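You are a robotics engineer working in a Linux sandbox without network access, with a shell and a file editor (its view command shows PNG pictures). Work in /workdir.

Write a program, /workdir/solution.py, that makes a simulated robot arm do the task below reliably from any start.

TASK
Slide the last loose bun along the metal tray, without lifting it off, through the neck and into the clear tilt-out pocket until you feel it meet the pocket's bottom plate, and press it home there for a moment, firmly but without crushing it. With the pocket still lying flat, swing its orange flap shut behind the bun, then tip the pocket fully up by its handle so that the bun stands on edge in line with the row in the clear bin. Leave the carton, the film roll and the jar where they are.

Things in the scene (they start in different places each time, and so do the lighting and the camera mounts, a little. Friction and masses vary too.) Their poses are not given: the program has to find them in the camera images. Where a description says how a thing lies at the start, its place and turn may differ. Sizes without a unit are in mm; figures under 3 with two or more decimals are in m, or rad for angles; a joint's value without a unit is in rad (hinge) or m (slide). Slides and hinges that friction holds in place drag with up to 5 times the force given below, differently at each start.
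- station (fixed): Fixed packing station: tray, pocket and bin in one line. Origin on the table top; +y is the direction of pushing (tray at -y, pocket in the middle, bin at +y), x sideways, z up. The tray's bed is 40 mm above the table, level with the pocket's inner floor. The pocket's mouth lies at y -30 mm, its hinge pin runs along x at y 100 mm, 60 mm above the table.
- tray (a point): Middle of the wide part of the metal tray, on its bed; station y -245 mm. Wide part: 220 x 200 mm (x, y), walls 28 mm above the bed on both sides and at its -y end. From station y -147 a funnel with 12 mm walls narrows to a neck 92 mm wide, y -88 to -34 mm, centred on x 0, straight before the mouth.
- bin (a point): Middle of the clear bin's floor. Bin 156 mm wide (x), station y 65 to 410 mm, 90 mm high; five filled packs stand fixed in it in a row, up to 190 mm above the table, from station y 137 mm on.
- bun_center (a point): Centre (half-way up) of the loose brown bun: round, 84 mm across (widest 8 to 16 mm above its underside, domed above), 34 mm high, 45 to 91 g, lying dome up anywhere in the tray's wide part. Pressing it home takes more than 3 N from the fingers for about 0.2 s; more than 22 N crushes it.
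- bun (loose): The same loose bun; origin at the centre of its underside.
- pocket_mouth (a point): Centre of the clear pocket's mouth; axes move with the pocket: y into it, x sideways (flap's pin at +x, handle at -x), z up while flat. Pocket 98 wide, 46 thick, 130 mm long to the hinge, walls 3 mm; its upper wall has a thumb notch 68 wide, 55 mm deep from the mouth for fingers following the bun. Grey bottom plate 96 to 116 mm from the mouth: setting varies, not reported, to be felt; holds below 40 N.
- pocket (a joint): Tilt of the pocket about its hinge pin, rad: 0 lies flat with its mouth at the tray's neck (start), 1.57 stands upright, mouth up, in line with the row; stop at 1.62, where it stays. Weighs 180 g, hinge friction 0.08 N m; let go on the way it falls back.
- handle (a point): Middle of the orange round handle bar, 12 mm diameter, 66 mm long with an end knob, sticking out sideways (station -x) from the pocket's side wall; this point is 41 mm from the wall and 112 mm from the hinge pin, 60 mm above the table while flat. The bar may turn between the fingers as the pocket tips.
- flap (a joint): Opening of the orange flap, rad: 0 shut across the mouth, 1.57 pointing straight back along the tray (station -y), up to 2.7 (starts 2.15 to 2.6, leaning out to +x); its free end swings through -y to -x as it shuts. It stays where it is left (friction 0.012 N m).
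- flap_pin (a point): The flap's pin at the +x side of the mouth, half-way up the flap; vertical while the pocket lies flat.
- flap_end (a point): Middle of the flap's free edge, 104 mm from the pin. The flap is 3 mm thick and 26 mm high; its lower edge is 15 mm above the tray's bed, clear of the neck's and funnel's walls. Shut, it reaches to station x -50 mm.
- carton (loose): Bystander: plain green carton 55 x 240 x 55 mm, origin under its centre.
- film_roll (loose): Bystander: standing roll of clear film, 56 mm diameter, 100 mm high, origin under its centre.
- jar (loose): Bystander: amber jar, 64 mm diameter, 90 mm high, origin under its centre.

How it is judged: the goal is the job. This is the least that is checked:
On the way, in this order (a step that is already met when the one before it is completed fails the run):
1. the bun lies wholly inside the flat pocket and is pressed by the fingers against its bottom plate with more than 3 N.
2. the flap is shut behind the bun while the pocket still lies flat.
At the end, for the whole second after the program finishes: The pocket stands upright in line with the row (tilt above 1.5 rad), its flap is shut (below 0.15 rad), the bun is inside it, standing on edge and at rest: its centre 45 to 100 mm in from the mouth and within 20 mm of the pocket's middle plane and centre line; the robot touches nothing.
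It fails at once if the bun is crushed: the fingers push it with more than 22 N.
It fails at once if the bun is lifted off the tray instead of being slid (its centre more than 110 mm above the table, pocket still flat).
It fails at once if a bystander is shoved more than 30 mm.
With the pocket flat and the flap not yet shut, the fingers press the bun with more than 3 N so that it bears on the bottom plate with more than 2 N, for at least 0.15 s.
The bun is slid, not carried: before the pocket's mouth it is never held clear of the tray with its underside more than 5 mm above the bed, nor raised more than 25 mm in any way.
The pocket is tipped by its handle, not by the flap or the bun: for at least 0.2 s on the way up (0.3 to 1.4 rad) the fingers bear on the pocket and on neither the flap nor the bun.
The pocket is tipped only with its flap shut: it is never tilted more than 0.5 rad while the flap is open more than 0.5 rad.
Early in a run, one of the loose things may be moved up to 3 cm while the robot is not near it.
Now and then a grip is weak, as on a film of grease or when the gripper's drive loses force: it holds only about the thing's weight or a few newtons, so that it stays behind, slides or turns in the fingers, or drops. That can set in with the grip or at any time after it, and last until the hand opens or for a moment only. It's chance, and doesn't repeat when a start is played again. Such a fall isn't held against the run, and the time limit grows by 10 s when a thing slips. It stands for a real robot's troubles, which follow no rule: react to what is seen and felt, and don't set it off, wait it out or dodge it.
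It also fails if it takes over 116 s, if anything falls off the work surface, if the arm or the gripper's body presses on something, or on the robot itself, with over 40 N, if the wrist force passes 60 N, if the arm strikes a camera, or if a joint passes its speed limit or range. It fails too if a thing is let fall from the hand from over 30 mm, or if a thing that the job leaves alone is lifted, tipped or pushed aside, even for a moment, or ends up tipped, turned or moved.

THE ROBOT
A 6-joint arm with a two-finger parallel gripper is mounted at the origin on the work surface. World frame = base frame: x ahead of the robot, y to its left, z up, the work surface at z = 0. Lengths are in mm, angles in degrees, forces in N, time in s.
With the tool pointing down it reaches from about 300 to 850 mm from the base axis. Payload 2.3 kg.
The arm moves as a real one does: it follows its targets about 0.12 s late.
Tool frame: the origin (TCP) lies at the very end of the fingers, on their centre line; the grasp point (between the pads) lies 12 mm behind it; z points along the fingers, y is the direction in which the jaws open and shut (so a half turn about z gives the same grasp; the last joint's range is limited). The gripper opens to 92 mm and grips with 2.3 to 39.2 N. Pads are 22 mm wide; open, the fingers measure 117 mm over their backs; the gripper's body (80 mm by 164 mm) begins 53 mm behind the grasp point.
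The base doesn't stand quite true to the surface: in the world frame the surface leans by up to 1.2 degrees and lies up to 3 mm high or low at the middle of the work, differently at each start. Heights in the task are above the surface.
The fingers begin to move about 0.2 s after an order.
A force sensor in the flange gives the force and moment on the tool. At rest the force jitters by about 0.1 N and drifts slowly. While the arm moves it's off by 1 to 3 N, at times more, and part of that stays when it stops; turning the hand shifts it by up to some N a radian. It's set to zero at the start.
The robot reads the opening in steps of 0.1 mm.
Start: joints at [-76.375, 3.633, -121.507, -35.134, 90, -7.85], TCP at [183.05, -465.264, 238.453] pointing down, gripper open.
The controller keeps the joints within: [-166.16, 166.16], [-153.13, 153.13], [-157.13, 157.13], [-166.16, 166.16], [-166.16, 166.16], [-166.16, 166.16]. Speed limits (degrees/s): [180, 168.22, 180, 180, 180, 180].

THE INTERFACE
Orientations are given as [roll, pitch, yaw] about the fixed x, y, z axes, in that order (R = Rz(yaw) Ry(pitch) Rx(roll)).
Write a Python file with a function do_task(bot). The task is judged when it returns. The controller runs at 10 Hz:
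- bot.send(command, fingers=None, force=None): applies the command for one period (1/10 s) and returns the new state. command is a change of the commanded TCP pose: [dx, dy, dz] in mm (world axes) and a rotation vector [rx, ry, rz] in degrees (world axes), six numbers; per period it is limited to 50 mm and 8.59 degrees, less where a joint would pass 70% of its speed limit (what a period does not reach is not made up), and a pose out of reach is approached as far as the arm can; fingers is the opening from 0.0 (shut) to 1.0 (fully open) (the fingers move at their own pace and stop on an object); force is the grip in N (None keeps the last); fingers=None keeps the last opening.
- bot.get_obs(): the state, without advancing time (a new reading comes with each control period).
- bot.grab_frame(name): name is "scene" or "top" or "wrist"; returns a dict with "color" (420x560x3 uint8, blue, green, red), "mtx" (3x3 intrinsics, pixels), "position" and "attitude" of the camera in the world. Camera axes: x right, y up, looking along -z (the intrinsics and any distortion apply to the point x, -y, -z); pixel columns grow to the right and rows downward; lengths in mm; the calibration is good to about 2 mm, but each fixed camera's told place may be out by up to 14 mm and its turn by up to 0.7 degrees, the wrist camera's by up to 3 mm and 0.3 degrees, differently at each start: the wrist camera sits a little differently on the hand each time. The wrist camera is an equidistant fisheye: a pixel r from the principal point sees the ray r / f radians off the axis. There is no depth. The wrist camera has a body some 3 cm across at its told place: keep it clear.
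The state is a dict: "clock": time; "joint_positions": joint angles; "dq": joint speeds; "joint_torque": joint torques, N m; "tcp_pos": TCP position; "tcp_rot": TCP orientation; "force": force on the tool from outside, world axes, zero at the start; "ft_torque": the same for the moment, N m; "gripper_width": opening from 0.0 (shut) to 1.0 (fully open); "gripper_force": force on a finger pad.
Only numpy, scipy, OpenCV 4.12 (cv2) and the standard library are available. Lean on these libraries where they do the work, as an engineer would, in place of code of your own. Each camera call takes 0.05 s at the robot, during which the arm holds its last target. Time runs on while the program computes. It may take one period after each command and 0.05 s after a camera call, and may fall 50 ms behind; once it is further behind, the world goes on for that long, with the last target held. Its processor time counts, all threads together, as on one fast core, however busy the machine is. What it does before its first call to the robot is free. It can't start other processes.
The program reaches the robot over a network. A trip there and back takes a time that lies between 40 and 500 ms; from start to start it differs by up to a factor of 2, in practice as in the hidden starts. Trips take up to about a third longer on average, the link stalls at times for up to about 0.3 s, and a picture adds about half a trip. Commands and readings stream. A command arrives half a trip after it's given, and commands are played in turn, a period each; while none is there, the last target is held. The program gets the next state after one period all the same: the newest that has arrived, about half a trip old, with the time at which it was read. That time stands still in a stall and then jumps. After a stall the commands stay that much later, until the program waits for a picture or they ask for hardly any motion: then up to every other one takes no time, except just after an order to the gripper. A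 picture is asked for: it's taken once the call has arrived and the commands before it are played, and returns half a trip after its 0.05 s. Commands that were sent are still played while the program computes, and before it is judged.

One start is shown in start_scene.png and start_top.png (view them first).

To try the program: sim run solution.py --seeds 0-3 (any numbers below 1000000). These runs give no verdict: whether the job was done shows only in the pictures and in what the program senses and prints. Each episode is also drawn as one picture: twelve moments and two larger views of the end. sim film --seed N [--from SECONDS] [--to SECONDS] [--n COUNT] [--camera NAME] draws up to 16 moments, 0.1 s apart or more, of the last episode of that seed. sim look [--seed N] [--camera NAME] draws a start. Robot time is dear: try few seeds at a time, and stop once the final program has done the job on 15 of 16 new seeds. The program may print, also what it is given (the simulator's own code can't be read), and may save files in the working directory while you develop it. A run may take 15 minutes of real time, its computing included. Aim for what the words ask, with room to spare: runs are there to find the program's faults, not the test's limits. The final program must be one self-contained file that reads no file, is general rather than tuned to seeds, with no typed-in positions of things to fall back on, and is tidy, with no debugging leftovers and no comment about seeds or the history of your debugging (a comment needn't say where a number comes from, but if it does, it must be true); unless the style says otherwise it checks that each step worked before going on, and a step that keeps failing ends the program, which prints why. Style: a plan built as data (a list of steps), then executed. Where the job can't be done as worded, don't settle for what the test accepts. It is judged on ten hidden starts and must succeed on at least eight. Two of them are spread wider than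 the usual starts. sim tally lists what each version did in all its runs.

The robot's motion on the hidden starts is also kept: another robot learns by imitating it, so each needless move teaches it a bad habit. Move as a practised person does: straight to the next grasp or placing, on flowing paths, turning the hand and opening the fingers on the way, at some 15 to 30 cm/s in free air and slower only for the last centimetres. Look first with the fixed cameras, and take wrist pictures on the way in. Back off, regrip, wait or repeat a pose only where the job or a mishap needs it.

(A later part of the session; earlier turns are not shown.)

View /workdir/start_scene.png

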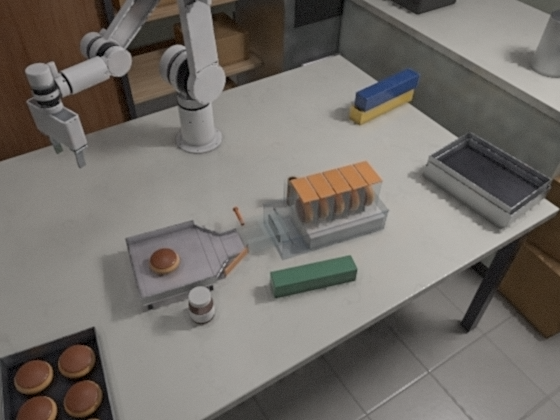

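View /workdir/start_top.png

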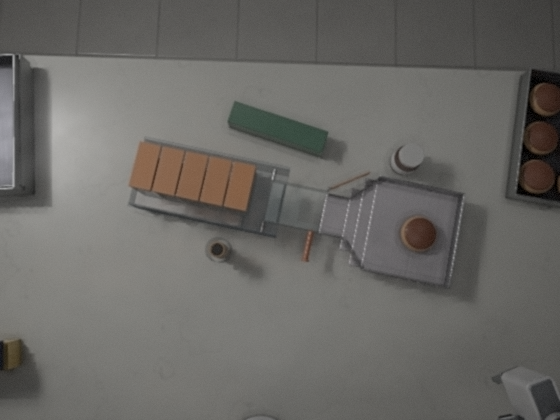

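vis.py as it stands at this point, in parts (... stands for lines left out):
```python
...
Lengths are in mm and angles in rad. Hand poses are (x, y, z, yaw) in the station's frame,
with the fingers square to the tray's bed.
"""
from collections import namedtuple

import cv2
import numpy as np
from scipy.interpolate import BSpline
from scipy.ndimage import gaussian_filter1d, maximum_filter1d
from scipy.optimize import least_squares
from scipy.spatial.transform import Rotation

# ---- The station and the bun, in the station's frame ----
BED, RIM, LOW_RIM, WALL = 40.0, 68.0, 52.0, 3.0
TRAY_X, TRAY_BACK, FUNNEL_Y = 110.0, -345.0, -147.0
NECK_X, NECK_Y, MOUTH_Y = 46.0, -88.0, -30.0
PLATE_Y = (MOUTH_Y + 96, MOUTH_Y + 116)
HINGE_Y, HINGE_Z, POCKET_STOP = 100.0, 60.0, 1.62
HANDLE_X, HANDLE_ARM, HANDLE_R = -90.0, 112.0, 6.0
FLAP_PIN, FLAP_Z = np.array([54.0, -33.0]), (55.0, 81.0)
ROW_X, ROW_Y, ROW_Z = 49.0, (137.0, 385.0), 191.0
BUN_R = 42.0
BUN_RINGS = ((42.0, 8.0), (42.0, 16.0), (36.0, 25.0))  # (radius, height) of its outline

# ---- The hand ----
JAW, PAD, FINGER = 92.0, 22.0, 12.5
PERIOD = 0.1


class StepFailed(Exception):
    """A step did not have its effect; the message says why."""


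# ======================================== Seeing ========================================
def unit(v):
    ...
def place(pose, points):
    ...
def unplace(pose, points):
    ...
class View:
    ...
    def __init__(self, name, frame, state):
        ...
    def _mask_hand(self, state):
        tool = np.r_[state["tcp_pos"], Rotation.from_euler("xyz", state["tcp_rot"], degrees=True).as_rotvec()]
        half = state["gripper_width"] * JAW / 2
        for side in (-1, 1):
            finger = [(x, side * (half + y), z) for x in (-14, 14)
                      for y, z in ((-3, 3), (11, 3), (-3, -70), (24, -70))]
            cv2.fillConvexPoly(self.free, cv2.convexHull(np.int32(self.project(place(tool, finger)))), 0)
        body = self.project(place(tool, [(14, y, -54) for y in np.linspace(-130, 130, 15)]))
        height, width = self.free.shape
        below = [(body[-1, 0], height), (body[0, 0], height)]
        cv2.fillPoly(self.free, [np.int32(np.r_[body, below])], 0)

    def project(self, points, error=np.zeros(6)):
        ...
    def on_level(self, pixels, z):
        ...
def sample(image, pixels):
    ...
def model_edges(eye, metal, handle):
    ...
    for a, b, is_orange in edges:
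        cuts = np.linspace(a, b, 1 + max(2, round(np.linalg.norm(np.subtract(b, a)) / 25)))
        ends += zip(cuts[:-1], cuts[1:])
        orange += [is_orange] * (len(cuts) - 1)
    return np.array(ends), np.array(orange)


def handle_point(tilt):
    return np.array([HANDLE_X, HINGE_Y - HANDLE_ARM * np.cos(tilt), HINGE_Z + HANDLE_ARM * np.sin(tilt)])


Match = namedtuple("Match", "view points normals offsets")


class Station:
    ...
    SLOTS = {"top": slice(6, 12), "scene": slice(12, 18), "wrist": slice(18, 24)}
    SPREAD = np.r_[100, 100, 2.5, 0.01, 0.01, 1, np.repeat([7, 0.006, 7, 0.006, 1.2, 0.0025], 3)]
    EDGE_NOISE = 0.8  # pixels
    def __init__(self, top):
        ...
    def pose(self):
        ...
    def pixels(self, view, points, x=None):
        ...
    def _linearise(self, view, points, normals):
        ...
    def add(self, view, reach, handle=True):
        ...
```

```bash
cd /workdir; python3 - <<'E'
s=open('vis.py').read()
s=s.replace("from scipy.interpolate import BSpline\n","").replace("from scipy.optimize import least_squares\n","")
s=s.replace("BUN_RINGS = ((42.0, 8.0), (42.0, 16.0), (36.0, 25.0))  # (radius, height) of its outline\n","")
s=s.replace("(137.0, 385.0)","(137.0, 386.5)").replace("(14, y, -54)","(12, y, -60)")
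s=s.replace('''JAW, PAD, FINGER = 92.0, 22.0, 12.5
PERIOD = 0.1
''','''JAW, PAD, FINGERTIP = 92.0, 22.0, 8.5
PERIOD = 0.1
PUSH_YAW, GRIP_YAW = -np.pi / 2, 0.0  # jaws across the tray; jaws across the handle
PUSH_OPENING, HANDLE_OPENING = 24.0, 36.0
PUSH_Z, SWEEP_Z, CLEAR_Z = BED + 8, 66.0, 100.0
FAST, SLIDE, SLOW, FEEL = 260.0, 140.0, 60.0, 6.0  # mm/s
ACCELERATION, TURN_RATE = 700.0, 1.2
PRESS_FORCE, GRIP_FORCE = 8.0, 25.0
''')
open('vis.py','w').write(s)
E
cat > act.py <<'E'

    def warmth_at(self, view, points):
        """How orange the picture is at these points, and whether they are in sight."""
        pixels = self.pixels(view, points)
        return sample(view.warmth, pixels), sample(view.free, pixels)

    def find_bun(self, view):
        """The bun's x, y: the disc over the tray that best covers the brown in the picture."""
        grid = np.mgrid[-120:121, -355:90, BED + 13:BED + 14][..., 0].transpose(1, 2, 0)
        warmth, free = self.warmth_at(view, grid)
        size = int(2 * BUN_R) + 1
        disc = np.float32(cv2.getStructuringElement(cv2.MORPH_ELLIPSE, (size, size)))
        cover = cv2.filter2D(np.clip(10 * (warmth - 0.17), -1, 1) * free, -1, disc / disc.sum(),
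                             borderType=cv2.BORDER_CONSTANT)
        if cover.max() < 0.15:
            raise StepFailed(f"the bun is not in the {view.name} picture")
        return grid[np.unravel_index(cover.argmax(), cover.shape)][:2]

    def find_flap(self, view, widest_from=-0.04, tilt=0.0):
        """The flap's opening: the angle at which an orange stripe leaves the pin."""
        angles = np.arange(widest_from, 2.75, 0.01)
        along = -np.c_[np.cos(angles), np.sin(angles), 0 * angles][:, None]
        points = np.r_[FLAP_PIN, np.mean(FLAP_Z)] + along * np.linspace(25, 95, 15)[:, None]
        height = np.linspace(-1, 1, 5)[:, None] * (0, 0, np.ptp(FLAP_Z) / 2)
        warmth, free = self.warmth_at(view, tilted(points[:, :, None] + height, tilt))
        score = (np.clip(warmth, 0, 0.4) * free).mean(axis=(1, 2))
        if score.max() < 0.04:
            raise StepFailed(f"the flap is not in the {view.name} picture")
        return angles[score.argmax()]

    def find_tilt(self, views):
        """The pocket's tilt: where on its arc the handle shows as an orange bar."""
        tilts = np.arange(0, POCKET_STOP + 0.05, 0.01)
        bars = np.array([handle_point(t) for t in tilts])[:, None] + np.linspace(-22, 26, 13)[:, None] * (1, 0, 0)
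        score = 0
        for view in views:
            flank = 2 * HANDLE_R * unit(np.cross((1, 0, 0), bars - unplace(self.pose, view.pose[:3])))
            left, *inside, right = [np.clip(np.prod(self.warmth_at(view, bars + k * flank), axis=0), 0, 0.5)
                                    for k in (-1, -0.4, 0, 0.4, 1)]
            score = score + (np.mean(inside, axis=0) - (left + right) / 2).mean(axis=1)
        if score.max() < 0.1:
            raise StepFailed("the handle is not in the picture")
        return tilts[score.argmax()]


# ======================================== Moving ========================================

Via = namedtuple("Via", "pose speed blend", defaults=(FAST, 0.0))  # speed on the way to the pose


def trajectory(start, vias, end_speed):
    """One pose per period along the vias, with rounded corners and limited acceleration."""
    scale = np.array([1, 1, 1, 40.0])
    corners = np.array([start] + [v.pose for v in vias], float) * scale
    legs = np.diff(corners, axis=0)
    lengths = np.linalg.norm(legs, axis=1) + 1e-9
    t = np.linspace(0, 1, 41)[1:, None]
    path, limit = [corners[0]], [0.0]
    for i, via in enumerate(vias):
        corner = corners[i + 1]
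        rounded = via.blend > 0 and i + 1 < len(vias)
        enter = corner - rounded * legs[i] * min(via.blend / lengths[i], 0.5)
        path += list(path[-1] + t * (enter - path[-1]))
        limit += [via.speed] * len(t)
        if rounded:
            leave = corner + legs[i + 1] * min(via.blend / lengths[i + 1], 0.5)
            path += list((1 - t) ** 2 * enter + 2 * t * (1 - t) * corner + t ** 2 * leave)
            limit += list(np.linspace(via.speed, vias[i + 1].speed, len(t)))
    distinct = np.r_[True, np.linalg.norm(np.diff(path, axis=0), axis=1) > 1e-6]
    path, speed = np.array(path)[distinct], np.array(limit)[distinct]
    if len(path) < 3:
        return corners[-1:] / scale
    hops = np.diff(path, axis=0)
    ds = np.linalg.norm(hops, axis=1)
    bend = np.linalg.norm(np.diff(unit(hops), axis=0), axis=1) / (ds[1:] + ds[:-1]) * 2
    speed[1:] = np.minimum(speed[1:], TURN_RATE * scale[3] * ds / (np.abs(hops[:, 3]) + 1e-9))
    speed[1:-1] = np.minimum(speed[1:-1], np.sqrt(1.5 * ACCELERATION / (bend + 1e-9)))
    speed[-1] = end_speed
    for i in range(len(ds)):
        speed[i + 1] = min(speed[i + 1], (speed[i] ** 2 + 2 * ACCELERATION * ds[i]) ** 0.5)
    for i in reversed(range(len(ds))):
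        speed[i] = min(speed[i], (speed[i + 1] ** 2 + 2 * ACCELERATION * ds[i]) ** 0.5)
    clock = np.r_[0, np.cumsum(2 * ds / (speed[1:] + speed[:-1]))]
    ticks = np.linspace(0, clock[-1], int(np.ceil(clock[-1] / PERIOD)) + 1)[1:]
    return np.column_stack([np.interp(ticks, clock, column) for column in path.T]) / scale


class Hand:
    """Streams poses in the station's frame to the robot and reads back what it feels."""

    DOWN = Rotation.from_rotvec([np.pi, 0, 0])

    def __init__(self, bot, station):
        self.bot, self.station = bot, station
        self.state = bot.get_obs()
        self.position = np.array(self.state["tcp_pos"], float)
        self.attitude = Rotation.from_euler("xyz", self.state["tcp_rot"], degrees=True)
        self.opening = JAW

    @property
    def target(self):
        turn = Rotation.from_rotvec(self.station.pose[3:]).inv() * self.attitude
        return np.r_[unplace(self.station.pose, self.position), turn.as_euler("xyz")[2]]

    @property
    def at(self):
        return unplace(self.station.pose, self.state["tcp_pos"])

    @property
    def force(self):
        return Rotation.from_rotvec(self.station.pose[3:]).inv().apply(self.state["force"])

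    @property
    def width(self):
        return self.state["gripper_width"] * JAW

    def send(self, pose):
        position = place(self.station.pose, pose[:3])
        attitude = Rotation.from_rotvec(self.station.pose[3:]) * Rotation.from_rotvec([0, 0, pose[3]]) * self.DOWN
        turn = (attitude * self.attitude.inv()).as_rotvec(degrees=True)
        self.state = self.bot.send(np.r_[position - self.position, turn], fingers=self.opening / JAW, force=GRIP_FORCE)
        self.position, self.attitude = position, attitude

    def hold(self, periods):
        for _ in range(periods):
            self.send(self.target)

    def move(self, vias, end_speed=0.0, max_force=np.inf):
        """Follow the vias; give way and fail if the force changes by more than `max_force`."""
        rest = self.force
        poses = trajectory(self.target, vias, end_speed)
        for i, pose in enumerate(poses):
            self.send(pose)
            if np.linalg.norm(self.force - rest) > max_force:
                reached = np.argmin(np.linalg.norm(poses[:i + 1, :3] - self.at, axis=1))
                self.move([Via(poses[max(reached - 1, 0)])])
                raise StepFailed(f"the fingers met something at {poses[reached, :3].round()}")

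    def set_fingers(self, opening):
        """Order an opening and wait until the fingers have reached it or rest on something."""
        self.opening = opening
        for _ in range(20):
            before = self.width
            self.hold(1)
            resting = opening < self.width and self.state["gripper_force"] > 2 and abs(self.width - before) < 1
            if resting or abs(self.width - opening) < 4:
                return

    def feel(self, direction, distance, threshold, speed):
        """Creep along `direction` until something pushes back; returns the force before that, or None."""
        start, step = self.target, np.r_[direction, 0]
        free = [self.force]
        for travel in np.arange(0, distance, speed * PERIOD) + speed * PERIOD:
            self.send(start + travel * step)
            rest = np.median(free[-10:], axis=0)
            if (rest - self.force) @ direction > threshold:
                return rest
            free.append(self.force)
        return None


# ======================================== The job ========================================

FORWARD = np.array([0.0, 1.0, 0.0])


def behind(bun, heading=0.0, opening=PUSH_OPENING, gap=0.0, z=PUSH_Z):
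    """The hand pose that cradles the bun between two fingertips, to push it along `heading` (0: +y)."""
    setback = np.sqrt(max((BUN_R + gap) ** 2 - (opening / 2) ** 2, 0)) + PAD / 2
    return np.r_[bun - setback * ahead(heading), z, PUSH_YAW + heading]


def ahead(heading):
    return np.array([-np.sin(heading), np.cos(heading)])


def neck_course(bun):
    """The point on the centre line before the neck that the bun is steered to, and the heading there."""
    aim = np.array([0.0, max(NECK_Y - 22, bun[1] + 45)])
    return aim, np.arctan2(bun[0], aim[1] - bun[1])


def choose_entry(bun, gap=4.0):
    """Heading and opening with which the fingers fit between the bun and the tray's walls."""
    wanted = neck_course(bun)[1]

    def cost(entry):
        heading, opening = entry
        corners = np.array([behind(bun, heading, opening, gap)[:2] + along * PAD / 2 * ahead(heading)
                            + side * (opening / 2 + FINGERTIP) * ahead(heading + np.pi / 2)
                            for along in (-1, 1) for side in (-1, 1)])
        room = min(TRAY_X - np.abs(corners[:, 0]).max(), corners[:, 1].min() - TRAY_BACK)
        return 40 * max(gap - room, 0) + opening + 100 * abs(heading - wanted)

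    if cost((wanted, PUSH_OPENING)) <= PUSH_OPENING:
        return wanted, PUSH_OPENING
    return min(((wanted + turn, opening) for turn in np.linspace(-0.4, 0.4, 11)
                for opening in np.linspace(PUSH_OPENING, JAW - 12, 9)), key=cost)


def around_pin(angle, radius, yaw, z=SWEEP_Z):
    return np.r_[FLAP_PIN - radius * np.array([np.cos(angle), np.sin(angle)]), z, yaw]


def on_handle(tilt, above=0.0):
    """The hand pose with the handle between the pads."""
    return np.r_[handle_point(tilt) + (2, 0, above - 14), GRIP_YAW]


class Job:
    """The steps of the job, their checks, and what is known about the scene."""

    def __init__(self, bot):
        self.bot = bot
        self.station = self.hand = self.bun = self.flap = None
        self.tilt = 0.0
        self.pressed_for = 0.0

    def picture(self, name):
        return View(name, self.bot.grab_frame(name), self.bot.get_obs())

    def survey(self):
        top = self.picture("top")
        self.station = Station(top)
        if self.station.add(top, reach=10) < 0.5:
            raise StepFailed("the station's model does not fit the top picture")
        self.bun = self.station.find_bun(top)
        self.flap = self.station.find_flap(top, widest_from=1.9)
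        self.hand = Hand(self.bot, self.station)

    def approach_bun(self):
        heading, self.hand.opening = choose_entry(self.bun)
        self.hand.move([Via(np.r_[self.bun - 20 * ahead(heading), 150, PUSH_YAW + heading])])

    def sight_bun(self):
        wrist = self.picture("wrist")
        if self.station.add(wrist, reach=32) < 0.5:
            raise StepFailed("the tray's model does not fit the wrist picture")
        self.bun = self.station.find_bun(wrist)

    def slide_bun(self):
        hand, bun = self.hand, self.bun
        heading, opening = choose_entry(bun)
        hand.opening = opening
        vias = [Via(behind(bun, heading, opening, gap=4, z=CLEAR_Z - 5), FAST, 20),
                Via(behind(bun, heading, opening, gap=4), SLIDE, 6)]
        if opening > PUSH_OPENING:
            # No room behind the bun: draw it off the wall with spread fingers, then close in behind it.
            bun = bun + 30 * ahead(heading)
            hand.move(vias + [Via(behind(bun, heading, opening), SLOW)], max_force=14)
            hand.move([Via(behind(bun, heading, gap=4), SLIDE)])
            hand.set_fingers(PUSH_OPENING)
            vias = []
        aim, heading = neck_course(bun)
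        vias += [Via(behind(bun + 6 * ahead(heading), heading), SLOW, 4),
                 Via(behind(aim - 22 * ahead(heading), heading), SLIDE, 15),
                 Via(behind(aim + (0, 22)), SLIDE, 15),
                 Via(behind((0, PLATE_Y[0] - BUN_R - 5)), SLIDE)]
        hand.move(vias, end_speed=FEEL, max_force=14)

    def press_bun(self):
        hand = self.hand
        self.pressed_for = 0.0
        rest = hand.feel(FORWARD, np.ptp(PLATE_Y) + 18, 2.5, FEEL)
        if rest is None:
            raise StepFailed("the bun did not meet the bottom plate")
        for _ in range(40):
            push, clock = (rest - hand.force) @ FORWARD, hand.state["clock"]
            hand.send(hand.target + np.r_[FORWARD, 0] * np.clip(0.03 * (PRESS_FORCE - push), -1, 0.3))
            firm = min(push, (rest - hand.force) @ FORWARD) > 0.7 * PRESS_FORCE
            self.pressed_for = self.pressed_for + hand.state["clock"] - clock if firm else 0.0
            if self.pressed_for > 0.35:
                return

    def check_pressed(self):
        front = self.hand.at[1] - behind((0, 0))[1] + BUN_R
        if not PLATE_Y[0] - 6 < front < PLATE_Y[1] + 10:
            raise StepFailed(f"the bun stopped {front - MOUTH_Y:.0f} mm into the pocket, not at its bottom plate")
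        if self.pressed_for < 0.35:
            raise StepFailed("the press on the bun was not firm")
        print(f"bottom plate felt {front - MOUTH_Y:.0f} mm from the mouth")

    def shut_flap(self):
        hand = self.hand
        if self.flap < 0.08:
            return
        if self.tilt > 0.1:
            raise StepFailed("the flap is open while the pocket is not flat")
        here = hand.target
        start = self.flap + 0.55
        yaw = min(here[3] + 0.7, GRIP_YAW)
        touch = np.r_[FLAP_PIN - (80, 1.5 + FINGERTIP + PUSH_OPENING / 2), SWEEP_Z, GRIP_YAW]
        hand.opening = PUSH_OPENING
        vias = [Via(here + (0, -6, 2, 0), SLOW, 4),
                Via((here[0], here[1] - 6, max(here[2], CLEAR_Z + 5), here[3]), FAST, 18),
                Via(around_pin(start, 64, yaw - 0.15, CLEAR_Z + 5), FAST, 18),
                Via(around_pin(start, 64, yaw), FAST, 8)]
        for share in np.linspace(0, 1, 8)[1:]:
            vias.append(Via(around_pin(start + share * (0.55 - start), 64 + 18 * share,
                                       yaw + min(1.15 * share, 1) * (GRIP_YAW - yaw)), 1.2 * SLIDE, 20))
        hand.move(vias + [Via(touch - (0, 4, 0, 0), SLIDE)], end_speed=FEEL, max_force=28)
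        hand.feel(FORWARD, 8, 2.0, FEEL)

    def approach_handle(self):
        here, hover = self.hand.target, on_handle(self.tilt, above=45)
        vias = [Via(hover)]
        if here[2] < CLEAR_Z - 15:
            vias[:0] = [Via(here + (-3, -9, 4, 0), SLIDE, 6), Via((hover[0] + 12, here[1] - 4, hover[2] + 4, GRIP_YAW), FAST, 25)]
        self.hand.opening = HANDLE_OPENING
        self.hand.move(vias)

    def check_flap(self):
        wrist = self.picture("wrist")
        self.station.add(wrist, reach=8, handle=self.tilt == 0)
        self.flap = self.station.find_flap(wrist, tilt=self.tilt)
        if self.flap >= 0.08:
            raise StepFailed(f"the flap is still {self.flap:.2f} rad open")
        print(f"flap seen at {self.flap:.2f} rad")

    def grip_handle(self):
        self.hand.move([Via(on_handle(self.tilt), SLIDE)], max_force=14)
        self.hand.set_fingers(0.0)

    def check_grip(self):
        if abs(self.hand.width - 2 * HANDLE_R) > 4:
            raise StepFailed(f"the handle is not between the fingers (opening {self.hand.width:.1f} mm)")

    def tip_pocket(self):
        hand = self.hand
        near_stop = POCKET_STOP - 0.04
        vias = [Via(on_handle(t), SLIDE, 20) for t in np.linspace(self.tilt, near_stop, 17)[1:]]
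        for pose in trajectory(hand.target, vias, FEEL):
            hand.send(pose)
            self.check_grip()
        hand.feel(FORWARD, 8, 3.0, FEEL)

    def let_go(self):
        self.hand.set_fingers(HANDLE_OPENING)
        self.hand.move([Via(self.hand.target + (0, 0, 55, 0))])

    def check_upright(self):
        wrist = self.picture("wrist")
        self.tilt = self.station.find_tilt([wrist])
        if self.tilt < 1.55:
            raise StepFailed(f"the pocket stands at {self.tilt:.2f} rad")
        print(f"pocket seen at {self.tilt:.2f} rad")

    def back_off(self):
        """Take the fingers up out of the tray after a mishap."""
        here = self.hand.target
        self.hand.move([Via(here - (0, 3, 0, 0), SLOW, 3), Via((here[0], here[1] - 3, 150, here[3]))])

    def refind_bun(self):
        self.back_off()
        self.sight_bun()

    def refind_handle(self):
        if self.hand.opening < HANDLE_OPENING:
            self.let_go()
        tilt = self.station.find_tilt([self.picture("scene"), self.picture("wrist")])
        self.tilt = tilt if tilt > 0.06 else 0.0


# A step acts, then checks. If either fails, `recover` runs and the plan resumes at the step `resume`.
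Step = namedtuple("Step", "name act check recover resume")
PLAN = [
    Step("survey", Job.survey, None, None, "survey"),
    Step("approach bun", Job.approach_bun, Job.sight_bun, None, "approach bun"),
    Step("slide bun", Job.slide_bun, None, Job.refind_bun, "slide bun"),
    Step("press bun", Job.press_bun, Job.check_pressed, Job.refind_bun, "slide bun"),
    Step("shut flap", Job.shut_flap, None, Job.back_off, "shut flap"),
    Step("approach handle", Job.approach_handle, Job.check_flap, None, "shut flap"),
    Step("grip handle", Job.grip_handle, Job.check_grip, Job.refind_handle, "approach handle"),
    Step("tip pocket", Job.tip_pocket, None, Job.refind_handle, "approach handle"),
    Step("let go", Job.let_go, Job.check_upright, Job.refind_handle, "approach handle"),
]
TRIES = 3


def do_task(bot):
    job = Job(bot)
    names = [step.name for step in PLAN]
    failures = dict.fromkeys(names, 0)
    index = 0
    while index < len(PLAN):
        step = PLAN[index]
        try:
            step.act(job)
            if step.check:
                step.check(job)
            index += 1
        except StepFailed as reason:
            failures[step.name] += 1
            print(f"'{step.name}' failed: {reason}")
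            try:
                if failures[step.name] >= TRIES:
                    raise StepFailed(f"it failed {TRIES} times")
                if step.recover:
                    step.recover(job)
            except StepFailed as last:
                print(f"stopping at '{step.name}': {last}")
                return
            index = names.index(step.resume)
    print("done")
E
python3 - <<'E'
s=open('/workdir/vis.py').read()
s=s.replace('''def handle_point(tilt):
    return np.array([HANDLE_X, HINGE_Y - HANDLE_ARM * np.cos(tilt), HINGE_Z + HANDLE_ARM * np.sin(tilt)])
''','''def tilted(points, tilt):
    """Where points of the flat pocket are once it is tipped."""
    hinge = np.array([0, HINGE_Y, HINGE_Z])
    return place(np.r_[hinge, -tilt, 0, 0], points - hinge)


def handle_point(tilt):
    return tilted(np.array([HANDLE_X, HINGE_Y - HANDLE_ARM, HINGE_Z]), tilt)
''')
open('/workdir/vis.py','w').write(s)
E
cat > wrap.py <<'E'

import pickle
_do=do_task
class Proxy:
    def __init__(s,b): s.b=b;s.log=[];s.fr=[];s.step='';s.job=None
    def get_obs(s): return s.b.get_obs()
    def grab_frame(s,n):
        f=s.b.grab_frame(n);s.fr.append((n,f,s.b.get_obs(),s.step));return f
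    def send(s,c,fingers=None,force=None):
        fingers,force=HOOK(s,fingers,force)
        o=s.b.send(c,fingers=fingers,force=force);h=s.job.hand;P=h.station.pose
        s.log.append((s.step,o['clock'],unplace(P,h.position+c[:3]),unplace(P,o['tcp_pos']),o['force']@cv2.Rodrigues(P[3:])[0],o['gripper_width']*92,o['gripper_force'],o['tcp_rot'][2]));return o
def HOOK(s,a,b): return a,b
def do_task(bot):
    p=Proxy(bot)
    def w(st):
        def f(job):
            p.step=st.name;p.job=job
            if job.station is not None and st.name in('approach bun','slide bun','grip handle'): print('%5.1f'%bot.get_obs()['clock'],st.name,job.bun,round(job.flap,2),job.tilt,place(job.station.pose,[(0,-250,40),(0,0,40)]).round(1).ravel(),np.degrees(job.station.pose[3:]).round(2))
            st.act(job)
        return st._replace(act=f)
    PLAN[:]=[w(s) for s in PLAN]
    try:_do(p)
    finally:
        n=int(p.fr[0][1]['position'][0]*100);print('log',n)
        pickle.dump((p.log,p.fr),open('/workdir/d/r%d.pkl'%n,'wb'))
E
cat > mk.sh <<'E'
cd /workdir; cat vis.py act.py > solution.py; cat solution.py wrap.py > dev.py
E
cat > show.py <<'E'
import pickle,sys,numpy as np
np.set_printoptions(formatter={'float':lambda x:'%7.1f'%x})
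L,_=pickle.load(open('d/r%s.pkl'%sys.argv[1],'rb'))
for l in L:
    if len(sys.argv)<3 or any(a in l[0] for a in sys.argv[2:]):print('%-10.10s %5.2f'%l[:2],l[2],l[3],l[4],'%.1f %.1f %.0f'%l[5:])
E
sh mk.sh; sim run dev.py --seeds 0; python3 show.py 43636
```

```text
seed 0: ran (21.57 s, 0.05 s of it while the program computed)
  peaks (forces smoothed over 0.04 s; joint_speed as a share of its limit): {'wrist_N': 49.91, 'joint_speed': 0.4}
  printed:
      0.3 approach bun [  -3. -185.] 2.16 0.0 [ 522.4 -288.    38.   577.4  -44.1   40.5] [  0.55  -0.06 -12.7 ]
      2.8 slide bun [  -4. -184.] 2.16 0.0 [ 518.9 -283.6   39.4  573.2  -39.6   40.3] [  0.22   0.19 -12.54]
    bottom plate felt 113 mm from the mouth
    flap seen at 0.01 rad
     14.0 grip handle [  -4. -184.] 0.01 0.0 [ 519.6 -285.8   39.3  574.   -41.8   42.2] [  0.71   0.38 -12.57]
    pocket seen at 1.62 rad
    done
    log 43636
seed 0 drawn, picture: /workdir/pics/film_11_0.png
1 run
approach b  0.39 [ -288.2  -491.0   240.9] [ -292.3  -495.2   242.3] [    0.0     0.0    -0.0] 92.1 0.0 -69
approach b  0.49 [ -282.5  -485.3   239.1] [ -292.3  -495.2   242.3] [   -0.1     0.1    -0.1] 92.1 0.0 -69
approach b  0.60 [ -270.9  -473.6   235.4] [ -292.3  -495.1   242.3] [   -0.2    -0.4     0.1] 92.1 0.0 -69
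approach b  0.68 [ -254.6  -457.2   230.2] [ -290.8  -493.5   241.7] [   -0.9    -0.0    -0.1] 92.1 0.0 -69
approach b  0.80 [ -236.8  -439.3   224.5] [ -285.6  -489.2   241.0] [   -0.9    -0.1    -0.0] 87.6 0.0 -70
approach b  0.91 [ -219.1  -421.5   218.8] [ -275.9  -480.4   238.8] [   -0.4    -1.0    -0.5] 74.6 0.0 -71
approach b  0.98 [ -201.3  -403.6   213.2] [ -265.8  -470.1   235.6] [   -0.3    -0.6    -0.6] 64.8 0.0 -72
approach b  1.09 [ -183.6  -385.8   207.5] [ -248.0  -451.7   230.0] [    0.2    -0.1     0.0] 50.7 0.0 -74
approach b  1.21 [ -165.8  -367.9   201.8] [ -227.2  -430.7   223.2] [    1.3     0.6    -0.4] 35.3 0.0 -77
approach b  1.27 [ -148.1  -350.1   196.1] [ -215.3  -418.7   219.4] [    0.6    -0.3     0.2] 27.5 0.0 -78
approach b  1.41 [ -130.3  -332.2   190.5] [ -191.6  -394.9   211.8] [    1.2     0.7    -0.4] 24.2 0.0 -81
approach b  1.50 [ -112.6  -314.4   184.8] [ -175.6  -378.5   206.4] [    2.3     1.4    -0.1] 24.1 0.0 -83
approach b  1.59 [  -94.8  -296.5   179.1] [ -162.9  -364.4   200.9] [    1.3     0.2     0.2] 23.9 0.0 -85
approach b  1.69 [  -77.1  -278.7   173.4] [ -146.8  -348.0   195.9] [    1.9    -0.9    -0.6] 23.9 0.0 -87
approach b  1.78 [  -59.3  -260.8   167.7] [ -130.5  -331.9   190.9] [    1.0    -0.3    -0.1] 23.9 0.0 -89
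approach b  1.90 [  -41.6  -243.0   162.1] [ -109.8  -311.0   184.0] [    3.3    -0.8    -0.1] 23.9 0.0 -92
approach b  1.99 [  -25.2  -226.5   156.8] [  -93.6  -294.6   178.7] [    3.1    -0.3    -0.2] 23.9 0.0 -94
approach b  2.09 [  -13.6  -214.8   153.1] [  -75.9  -276.8   173.1] [    3.3    -0.6    -0.5] 23.9 0.0 -96
approach b  2.17 [   -7.9  -209.1   151.3] [  -62.6  -263.4   168.8] [    3.1    -0.9    -0.5] 23.9 0.0 -98
approach b  2.27 [   -3.8  -205.0   150.0] [  -43.5  -244.3   162.6] [    3.9    -0.4     0.2] 23.9 0.0 -100
slide bun   2.89 [   -0.0  -210.8   146.1] [    0.2  -209.6   149.5] [    4.3    -1.7    -0.4] 23.9 0.0 -105
slide bun   2.98 [   -1.2  -215.5   137.6] [    0.2  -209.6   149.5] [    4.2    -1.6    -0.3] 23.9 0.0 -105
slide bun   3.08 [   -3.1  -223.4   123.5] [    0.2  -209.7   149.6] [    4.5    -1.4    -0.5] 23.9 0.0 -105
slide bun   3.17 [   -5.6  -233.7   104.0] [    0.5  -210.5   149.1] [    4.3    -1.5    -0.3] 23.9 0.0 -105
slide bun   3.29 [   -6.8  -238.7    85.3] [    1.8  -214.1   144.4] [    4.6    -0.9     0.5] 23.9 0.0 -105
slide bun   3.38 [   -7.0  -239.3    70.8] [    0.6  -219.5   134.6] [    4.4    -1.4     0.2] 23.9 0.0 -105
slide bun   3.49 [   -7.0  -239.3    57.5] [   -2.7  -229.9   114.0] [    4.2    -0.8    -0.2] 23.9 0.0 -105
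slide bun   3.58 [   -6.9  -237.7    49.2] [   -5.3  -236.5    95.0] [    4.7    -1.8    -0.2] 23.9 0.0 -106
slide bun   3.68 [   -6.6  -231.8    48.0] [   -7.0  -239.2    77.5] [    4.5    -1.3    -0.2] 23.9 0.0 -106
slide bun   3.78 [   -6.0  -221.5    48.0] [   -6.8  -239.7    64.2] [    4.8    -1.8     0.3] 23.9 0.0 -106
slide bun   3.88 [   -5.3  -208.1    48.0] [   -7.2  -239.5    53.3] [    5.1    -1.6    -0.4] 23.9 0.0 -106
slide bun   3.99 [   -4.6  -194.6    48.0] [   -7.4  -236.1    47.4] [    4.1    -1.5     0.2] 23.9 0.1 -106
slide bun   4.09 [   -3.7  -181.1    48.0] [   -6.4  -228.2    47.9] [    4.6    -1.8    -0.4] 23.9 0.1 -106
slide bun   4.18 [   -2.6  -167.7    48.0] [   -5.2  -217.2    49.2] [    4.8    -2.4    -0.6] 23.9 0.1 -106
slide bun   4.29 [   -1.4  -154.3    48.0] [   -4.3  -202.2    49.6] [    4.3    -1.6    -0.3] 23.9 0.1 -106
slide bun   4.38 [   -0.4  -140.8    48.0] [   -3.7  -189.6    49.3] [    3.6    -1.7    -0.2] 23.9 0.1 -105
slide bun   4.47 [   -0.0  -127.4    48.0] [   -3.0  -177.3    48.9] [    4.6    -1.0    -0.3] 23.9 0.1 -105
slide bun   4.58 [    0.0  -113.9    48.0] [   -1.8  -162.8    48.6] [    4.6    -1.7    -0.1] 23.9 0.1 -104
slide bun   4.68 [   -0.0  -100.4    48.0] [   -0.6  -149.5    48.6] [    4.2    -2.6     0.5] 23.9 0.1 -103
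slide bun   4.78 [   -0.0   -86.9    48.0] [    0.1  -136.1    48.6] [    3.9    -1.7    -0.3] 23.9 0.1 -103
slide bun   4.88 [   -0.0   -73.4    48.0] [    0.3  -123.4    48.6] [    4.5    -1.7     0.3] 23.9 0.1 -103
slide bun   4.99 [   -0.0   -59.9    48.0] [    0.2  -109.2    48.5] [    4.9    -1.5     0.2] 23.9 0.1 -103
slide bun   5.08 [    0.0   -46.4    48.0] [    0.2   -96.8    48.5] [    4.2    -1.5    -0.4] 23.9 0.1 -103
slide bun   5.17 [   -0.0   -36.2    48.0] [    0.2   -84.4    48.5] [    4.0    -2.6    -0.0] 23.9 0.1 -103
slide bun   5.29 [   -0.0   -32.2    48.0] [   -0.0   -68.6    48.5] [    4.7    -1.6    -0.1] 23.9 0.1 -103
press bun   5.37 [   -0.0   -31.6    48.0] [   -0.3   -58.4    48.5] [    4.1    -1.4     0.3] 23.9 0.1 -103
press bun   5.48 [   -0.0   -31.0    48.0] [    0.1   -44.3    49.1] [    4.3    -1.6    -0.5] 23.9 0.1 -102
press bun   5.58 [   -0.0   -30.4    48.0] [    0.4   -36.4    49.2] [    4.2    -0.9    -0.2] 23.9 0.1 -102
press bun   5.68 [   -0.0   -29.8    48.0] [    0.4   -32.6    48.9] [    4.5    -1.4     0.3] 23.9 0.1 -102
press bun   5.79 [   -0.0   -29.2    48.0] [    0.3   -32.1    48.7] [    4.6    -1.9     0.3] 23.9 0.1 -103
press bun   5.88 [   -0.0   -28.6    48.0] [    0.2   -31.9    48.6] [    4.5    -1.7     0.2] 23.9 0.1 -103
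press bun   5.98 [    0.0   -28.0    48.0] [    0.3   -31.2    48.6] [    4.3    -1.6     0.3] 23.9 0.1 -103
press bun   6.08 [    0.0   -27.4    48.0] [    0.3   -30.5    48.6] [    4.3    -1.1    -0.3] 23.9 0.1 -103
press bun   6.18 [    0.0   -26.8    48.0] [    0.2   -29.7    48.6] [    4.3    -1.4     0.0] 23.9 0.1 -103
press bun   6.28 [    0.0   -26.2    48.0] [    0.2   -29.0    48.6] [    4.1    -1.5    -0.4] 23.9 0.1 -103
press bun   6.38 [    0.0   -25.6    48.0] [    0.2   -28.4    48.6] [    4.5    -1.3    -0.1] 23.9 0.1 -103
press bun   6.46 [    0.0   -25.0    48.0] [    0.2   -27.9    48.5] [    4.4    -1.5    -0.0] 23.9 0.1 -103
press bun   6.55 [    0.0   -24.4    48.0] [    0.2   -27.3    48.5] [    4.3    -1.7     0.1] 23.9 0.1 -103
press bun   6.67 [    0.0   -23.8    48.0] [    0.2   -26.6    48.5] [    4.1    -1.3     0.4] 23.9 0.1 -103
press bun   6.78 [    0.0   -23.2    48.0] [    0.2   -25.9    48.5] [    3.9    -1.3     0.1] 23.9 0.1 -103
press bun   6.89 [    0.0   -22.6    48.0] [    0.2   -25.3    48.5] [    4.1    -1.4     0.5] 23.9 0.1 -103
press bun   6.99 [    0.0   -22.0    48.0] [    0.2   -24.7    48.5] [    4.2    -1.2     0.2] 23.9 0.1 -103
press bun   7.08 [   -0.0   -21.4    48.0] [    0.2   -24.2    48.5] [    4.0    -1.4     0.1] 23.9 0.1 -103
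press bun   7.19 [   -0.0   -20.8    48.0] [    0.2   -23.5    48.5] [    4.1    -1.2     0.3] 23.9 0.1 -103
press bun   7.27 [   -0.0   -20.2    48.0] [    0.2   -23.0    48.5] [    3.9    -1.2    -0.1] 23.9 0.1 -103
press bun   7.39 [   -0.0   -19.6    48.0] [    0.2   -22.3    48.5] [    4.3    -1.5     0.2] 23.9 0.1 -103
press bun   7.46 [   -0.0   -19.0    48.0] [    0.2   -21.9    48.5] [    4.3    -1.6     0.0] 23.9 0.1 -103
press bun   7.58 [   -0.0   -18.4    48.0] [    0.2   -21.1    48.5] [    4.8    -1.3    -0.0] 23.9 0.1 -103
press bun   7.67 [   -0.0   -17.8    48.0] [    0.2   -20.6    48.5] [    4.6    -1.1    -0.4] 23.9 0.1 -103
press bun   7.78 [   -0.0   -17.2    48.0] [    0.2   -19.9    48.5] [    4.7    -0.9    -0.5] 23.9 0.1 -103
press bun   7.88 [   -0.0   -16.6    48.0] [    0.2   -19.4    48.5] [    4.6    -1.5     0.3] 23.9 0.1 -103
press bun   7.99 [   -0.0   -16.0    48.0] [    0.2   -18.7    48.5] [    4.5    -1.6     0.0] 23.9 0.1 -103
press bun   8.09 [   -0.0   -15.4    48.0] [    0.2   -18.1    48.5] [    4.5    -1.0     0.3] 23.9 0.1 -103
press bun   8.17 [   -0.0   -14.8    48.0] [    0.2   -17.7    48.5] [    4.4    -1.3     0.2] 23.9 0.1 -103
press bun   8.28 [   -0.0   -14.2    48.0] [    0.2   -17.0    48.5] [    4.3    -1.5     0.2] 23.9 0.1 -103
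press bun   8.38 [   -0.0   -13.6    48.0] [    0.2   -16.4    48.5] [    4.3    -1.7     0.1] 23.9 0.1 -103
press bun   8.48 [   -0.0   -13.0    48.0] [    0.2   -15.7    48.5] [    4.4    -1.7     0.5] 23.9 0.1 -103
press bun   8.59 [   -0.0   -12.4    48.0] [    0.2   -15.1    48.5] [    4.3    -1.5     0.2] 23.9 0.1 -103
press bun   8.68 [   -0.0   -11.8    48.0] [    0.2   -14.6    48.5] [    4.2    -1.8     0.1] 23.9 0.1 -103
press bun   8.77 [   -0.0   -11.2    48.0] [    0.2   -14.1    48.5] [    4.5    -1.5     0.0] 23.9 0.1 -103
press bun   8.88 [   -0.0   -10.6    48.0] [    0.2   -13.4    48.5] [    4.2    -1.5     0.0] 23.9 0.1 -103
press bun   8.99 [   -0.0   -10.0    48.0] [    0.2   -12.7    48.5] [    4.2    -1.8     0.5] 23.9 0.1 -103
press bun   9.06 [   -0.0    -9.4    48.0] [    0.2   -12.3    48.5] [    3.8    -1.9     0.2] 23.9 0.1 -103
press bun   9.18 [   -0.0    -8.8    48.0] [    0.2   -11.6    48.5] [    4.1    -1.8     0.4] 23.9 0.1 -103
press bun   9.28 [   -0.0    -8.2    48.0] [    0.2   -11.0    48.5] [    4.1    -2.3     0.7] 23.9 0.4 -103
press bun   9.39 [   -0.0    -7.6    48.0] [    0.3   -10.7    48.6] [    3.8    -4.4     0.7] 23.9 1.6 -103
press bun   9.45 [   -0.0    -7.5    48.0] [    0.3   -10.6    48.6] [    3.9    -5.8     0.7] 23.9 2.1 -103
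press bun   9.55 [   -0.0    -7.4    48.0] [    0.3   -10.5    48.6] [    3.9    -8.1     1.0] 23.9 3.2 -103
press bun   9.68 [   -0.0    -7.3    48.0] [    0.4   -10.4    48.6] [    3.4   -10.8     1.3] 23.9 4.3 -103
press bun   9.78 [   -0.0    -7.4    48.0] [    0.4   -10.3    48.6] [    3.3   -11.9     1.3] 23.9 4.9 -103
press bun   9.89 [   -0.0    -7.4    48.0] [    0.4   -10.3    48.6] [    3.1   -12.4     1.6] 23.9 5.1 -103
press bun   9.98 [    0.0    -7.5    48.0] [    0.4   -10.3    48.6] [    3.3   -12.3     1.6] 23.9 5.2 -103
shut flap  10.08 [   -0.0   -10.7    49.1] [    0.4   -10.3    48.6] [    3.2   -12.3     1.6] 23.9 5.2 -103
shut flap  10.17 [    0.0   -13.5    55.4] [    0.4   -10.3    48.6] [    2.9   -12.5     1.8] 23.9 5.2 -103
shut flap  10.28 [   -0.0   -13.5    69.1] [    0.4   -10.3    48.6] [    3.4   -12.2     1.7] 23.9 5.2 -103
shut flap  10.39 [    0.0   -13.5    87.8] [    0.4   -10.4    48.6] [    4.1    -8.5     0.9] 23.9 3.4 -103
shut flap  10.49 [    4.0   -15.1   100.3] [   -0.2   -11.0    49.9] [    4.3    -1.7    -1.2] 23.9 0.2 -102
shut flap  10.59 [   15.1   -19.7   105.0] [   -0.7   -12.3    57.5] [    4.4    -0.9    -0.6] 23.9 0.0 -102
shut flap  10.68 [   33.2   -27.2   105.0] [   -1.1   -12.7    71.3] [    4.9    -1.0     0.1] 23.9 0.0 -102
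shut flap  10.77 [   56.3   -36.7   105.0] [   -0.3   -12.9    86.8] [    3.3    -1.4     0.2] 23.9 0.0 -102
shut flap  10.88 [   79.3   -46.2   105.0] [    6.9   -15.0   104.1] [    3.6    -0.7     1.0] 23.9 0.0 -100
shut flap  10.99 [   97.4   -53.7   105.0] [   20.7   -20.5   109.4] [    2.9    -0.3    -0.1] 23.9 0.0 -96
shut flap  11.08 [  108.4   -58.2   100.1] [   37.7   -27.6   108.6] [    2.6    -0.9    -1.1] 23.9 0.0 -91
shut flap  11.18 [  112.1   -59.8    87.4] [   60.3   -37.0   107.1] [    1.2     0.3    -1.3] 23.9 0.0 -85
shut flap  11.28 [  112.1   -59.8    73.1] [   82.7   -46.2   106.8] [    1.2    -0.1    -0.1] 23.9 0.0 -79
shut flap  11.38 [  110.2   -63.7    66.5] [  100.4   -53.3   106.2] [    0.7    -0.2     0.3] 23.9 0.0 -75
shut flap  11.49 [  104.5   -74.4    66.0] [  111.0   -57.7    99.9] [   -0.1     0.4    -0.7] 23.9 0.0 -70
shut flap  11.59 [   94.4   -86.8    66.0] [  113.2   -58.8    86.5] [   -1.0     0.4     0.6] 23.9 0.0 -66
shut flap  11.68 [   81.6   -96.5    66.0] [  112.2   -59.6    74.7] [   -0.6    -0.7    -0.1] 23.9 0.0 -64
shut flap  11.78 [   66.9  -102.9    66.0] [  109.0   -64.1    66.6] [   -0.9     0.4    -0.4] 23.9 0.0 -60
shut flap  11.87 [   51.1  -105.9    66.0] [  103.9   -73.2    65.4] [   -2.3     1.0    -0.6] 23.9 0.4 -55
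shut flap  11.99 [   35.0  -105.3    66.0] [   91.8   -87.9    66.8] [   -2.0     0.4    -0.4] 23.9 0.3 -47
shut flap  12.07 [   19.4  -101.2    66.0] [   82.1   -95.1    67.3] [   -2.1    -0.5    -0.4] 23.9 0.3 -43
shut flap  12.19 [    4.9   -93.8    66.0] [   63.5  -102.7    67.4] [   -3.3    -1.4    -0.1] 23.9 0.2 -35
shut flap  12.28 [   -8.0   -83.4    66.0] [   48.9  -104.7    67.3] [   -4.0    -1.6    -0.4] 23.9 0.2 -30
shut flap  12.39 [  -18.2   -71.7    66.0] [   31.7  -103.3    67.4] [   -5.0    -1.7    -1.0] 23.9 0.4 -24
shut flap  12.47 [  -23.9   -62.5    66.0] [   20.0  -100.8    67.5] [   -5.4    -2.2     0.3] 23.9 0.4 -20
shut flap  12.57 [  -26.0   -59.0    66.0] [    5.6   -93.9    67.4] [   -5.7    -2.5    -0.1] 23.9 0.3 -16
shut flap  12.68 [  -26.0   -58.4    66.0] [   -9.2   -81.9    67.3] [   -6.2    -4.7    -0.2] 23.9 0.3 -13
approach h 12.79 [  -27.0   -61.3    67.3] [  -19.3   -69.9    67.2] [   -6.5    -3.6    -0.4] 23.9 0.2 -13
approach h 12.88 [  -31.2   -66.7    71.1] [  -23.7   -62.6    67.1] [   -6.7    -3.7     0.2] 23.9 0.2 -13
approach h 12.98 [  -42.0   -66.0    76.9] [  -25.1   -59.4    66.9] [   -6.1    -4.3     0.2] 23.9 0.2 -12
approach h 13.07 [  -58.5   -64.0    85.7] [  -25.2   -59.2    67.0] [   -5.9    -3.6    -0.2] 23.9 0.0 -13
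approach h 13.17 [  -72.5   -56.3    91.8] [  -26.6   -61.5    68.0] [   -6.7    -3.2    -0.0] 24.2 0.0 -12
approach h 13.26 [  -81.0   -41.0    93.3] [  -30.8   -65.5    71.3] [   -6.2    -3.9    -0.7] 31.9 0.0 -13
approach h 13.38 [  -84.9   -24.9    92.0] [  -45.3   -66.1    79.1] [   -5.8    -3.6    -0.9] 35.7 0.0 -13
approach h 13.48 [  -87.2   -15.2    91.3] [  -61.3   -63.3    87.0] [   -7.5    -3.5    -0.2] 36.0 0.0 -13
approach h 13.59 [  -88.0   -12.0    91.0] [  -74.9   -53.4    94.0] [   -6.5    -4.1    -0.2] 36.0 0.0 -13
grip handl 14.12 [  -89.4    -9.8    86.3] [  -89.3   -10.0    88.7] [   -7.0    -3.5    -0.1] 36.0 0.0 -13
grip handl 14.20 [  -89.2   -10.2    78.8] [  -89.4   -10.0    88.7] [   -6.8    -3.5    -0.1] 36.0 0.0 -13
grip handl 14.32 [  -88.8   -10.8    67.4] [  -89.3   -10.0    89.0] [   -7.2    -3.5     0.2] 36.0 0.0 -13
grip handl 14.42 [  -88.4   -11.5    55.9] [  -89.2    -9.7    88.5] [   -6.7    -3.5     0.4] 36.0 0.0 -13
grip handl 14.52 [  -88.1   -11.9    48.5] [  -87.8   -10.3    85.1] [   -6.8    -3.4     0.8] 36.0 0.0 -13
grip handl 14.62 [  -88.0   -12.0    46.0] [  -87.1   -10.9    75.3] [   -6.5    -3.9     0.3] 36.0 0.0 -13
grip handl 14.71 [  -88.0   -12.0    46.0] [  -87.9   -11.5    63.2] [   -6.9    -3.7     0.2] 36.0 0.0 -13
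grip handl 14.81 [  -88.0   -12.0    46.0] [  -88.9   -12.0    51.6] [   -6.4    -3.2     0.7] 36.0 0.0 -13
grip handl 14.89 [  -88.0   -12.0    46.0] [  -89.4   -12.3    46.0] [   -6.5    -3.8    -0.2] 36.0 0.0 -13
grip handl 15.03 [  -88.0   -12.0    46.0] [  -88.5   -12.4    45.6] [   -6.8    -3.6    -0.1] 36.0 0.0 -13
grip handl 15.12 [  -88.0   -12.0    46.0] [  -87.7   -12.4    47.0] [   -7.2    -3.6     0.3] 31.6 0.0 -13
grip handl 15.20 [  -88.0   -12.0    46.0] [  -87.5   -12.4    47.4] [   -7.1    -4.1     0.2] 22.9 0.0 -13
grip handl 15.28 [  -88.0   -12.0    46.0] [  -87.5   -12.4    47.4] [   -6.8    -3.9     0.1] 13.2 0.0 -13
grip handl 15.42 [  -88.0   -12.0    46.0] [  -87.5   -12.9    47.4] [   -9.3    -6.9     2.3] 11.5 25.0 -13
grip handl 15.52 [  -88.0   -12.0    46.0] [  -87.5   -12.9    47.3] [  -10.9    -7.6     5.8] 11.5 25.0 -13
tip pocket 15.62 [  -88.0   -11.8    49.3] [  -87.5   -12.9    47.3] [  -12.0    -7.2     7.7] 11.5 25.0 -13
tip pocket 15.68 [  -88.0   -11.1    59.1] [  -87.5   -12.9    47.3] [  -11.9    -7.5     8.0] 11.5 25.0 -13
tip pocket 15.82 [  -88.0    -8.7    72.5] [  -87.5   -12.9    47.3] [  -12.1    -7.6     8.0] 11.5 25.0 -13
tip pocket 15.91 [  -88.0    -4.7    85.4] [  -87.6   -12.9    47.5] [   -2.7    -6.4    -3.8] 11.5 25.0 -13
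tip pocket 16.01 [  -88.0     0.9    97.8] [  -87.7   -12.8    50.8] [    4.2    -5.4    -6.4] 11.5 25.0 -13
tip pocket 16.12 [  -88.0     7.8   109.4] [  -87.8   -11.9    62.6] [    2.2    -5.6    -7.3] 11.5 25.1 -13
tip pocket 16.22 [  -88.0    16.2   120.1] [  -87.8    -9.6    75.4] [   -1.4    -7.5    -5.8] 11.5 25.0 -13
tip pocket 16.32 [  -88.0    25.8   129.7] [  -87.9    -5.2    90.0] [   -3.7    -9.9    -4.4] 11.5 25.0 -13
tip pocket 16.40 [  -88.0    36.5   138.1] [  -87.9    -1.4    99.2] [   -6.2   -13.3    -2.9] 11.5 25.0 -13
tip pocket 16.50 [  -88.0    48.1   145.1] [  -88.0     4.7   110.6] [   -9.5   -17.0     1.1] 11.5 25.0 -13
tip pocket 16.59 [  -88.0    60.4   150.6] [  -88.0    11.3   120.3] [  -15.7   -22.7     6.5] 11.5 24.9 -13
tip pocket 16.73 [  -88.0    73.4   154.7] [  -88.0    21.4   132.2] [  -25.4   -29.6    17.8] 11.6 24.8 -13
tip pocket 16.82 [  -88.0    86.7   157.1] [  -87.7    30.2   140.0] [  -33.4   -34.8    31.2] 11.6 24.9 -13
tip pocket 16.91 [  -88.0    97.2   157.8] [  -86.7    40.6   146.9] [  -33.2   -30.5    31.1] 11.6 24.9 -13
tip pocket 17.02 [  -88.0   101.0   158.0] [  -85.8    57.4   154.6] [  -30.8   -21.6    31.3] 11.5 25.1 -13
tip pocket 17.10 [  -88.0   101.6   158.0] [  -85.7    68.6   157.8] [  -26.6   -17.2    27.2] 11.5 25.1 -13
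tip pocket 17.22 [  -88.0   102.2   158.0] [  -86.0    84.9   160.5] [  -13.0   -10.8    10.2] 11.5 25.0 -13
tip pocket 17.32 [  -88.0   102.8   158.0] [  -86.0    94.8   160.8] [  -13.3    -9.0    11.0] 11.5 25.0 -13
tip pocket 17.43 [  -88.0   103.4   158.0] [  -86.1    99.3   160.6] [  -11.9    -9.2    10.6] 11.5 25.0 -13
tip pocket 17.52 [  -88.0   104.0   158.0] [  -86.1   100.0   160.6] [   -9.6    -9.4     8.7] 11.5 25.0 -13
tip pocket 17.60 [  -88.0   104.6   158.0] [  -86.1   100.3   160.6] [   -8.2    -9.3     6.6] 11.5 25.0 -13
tip pocket 17.72 [  -88.0   105.2   158.0] [  -86.2   100.9   160.6] [   -9.0    -8.3     6.8] 11.5 25.0 -13
tip pocket 17.82 [  -88.0   105.8   158.0] [  -86.2   101.5   160.5] [   -9.7    -8.9     8.1] 11.5 25.0 -13
tip pocket 17.93 [  -88.0   106.4   158.0] [  -86.2   102.1   160.5] [   -9.0    -8.5     7.5] 11.5 25.0 -13
tip pocket 18.00 [  -88.0   107.0   158.0] [  -86.2   102.5   160.4] [   -8.0    -8.2     7.2] 11.5 25.0 -13
tip pocket 18.09 [  -88.0   107.6   158.0] [  -86.2   103.1   160.4] [   -7.2    -8.4     6.5] 11.5 25.0 -13
tip pocket 18.22 [  -88.0   108.2   158.0] [  -86.2   103.8   160.4] [   -8.2    -8.7     7.0] 11.5 25.0 -13
tip pocket 18.32 [  -88.0   108.8   158.0] [  -86.2   104.4   160.4] [   -7.6    -8.9     6.3] 11.5 25.0 -13
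tip pocket 18.41 [  -88.0   109.4   158.0] [  -86.2   104.9   160.3] [   -7.7   -10.5     6.9] 11.5 25.0 -13
let go     18.52 [  -88.0   109.4   158.0] [  -86.2   104.9   160.3] [  -10.7   -13.8    10.1] 11.5 25.0 -13
let go     18.62 [  -88.0   109.4   158.0] [  -86.1   105.0   160.3] [  -12.8   -16.3    12.0] 11.5 25.0 -13
let go     18.70 [  -88.0   109.4   158.0] [  -86.1   105.0   160.3] [  -14.5   -18.6    13.6] 11.5 25.0 -13
let go     18.81 [  -88.0   109.4   158.0] [  -86.1   105.0   160.3] [  -16.4   -20.5    15.5] 11.5 25.0 -13
let go     18.93 [  -88.0   109.4   158.0] [  -86.1   105.3   160.3] [   -8.6   -13.3     8.5] 12.6 4.6 -13
let go     19.02 [  -88.0   109.4   158.0] [  -86.9   107.8   159.8] [   -6.6    -4.1    -0.3] 21.7 0.0 -13
let go     19.12 [  -88.0   109.4   158.0] [  -87.6   108.6   158.7] [   -6.4    -3.8     0.2] 33.5 0.0 -13
let go     19.23 [  -88.0   109.4   161.1] [  -87.9   108.9   158.4] [   -6.4    -3.4     0.2] 35.7 0.0 -13
let go     19.32 [  -88.0   109.4   170.2] [  -88.0   109.0   158.4] [   -6.6    -3.4    -0.2] 36.0 0.0 -13
let go     19.42 [  -88.0   109.4   185.5] [  -87.9   109.1   158.5] [   -6.6    -3.6     0.1] 36.0 0.0 -13
let go     19.51 [  -88.0   109.4   200.8] [  -88.1   109.0   158.4] [   -6.4    -3.6    -0.2] 36.0 0.0 -13
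let go     19.62 [  -88.0   109.4   209.9] [  -89.0   108.8   161.3] [   -6.6    -3.0    -0.6] 36.0 0.0 -13
let go     19.73 [  -88.0   109.4   213.0] [  -89.1   108.9   171.6] [   -7.0    -3.5    -0.4] 36.0 0.0 -13
```

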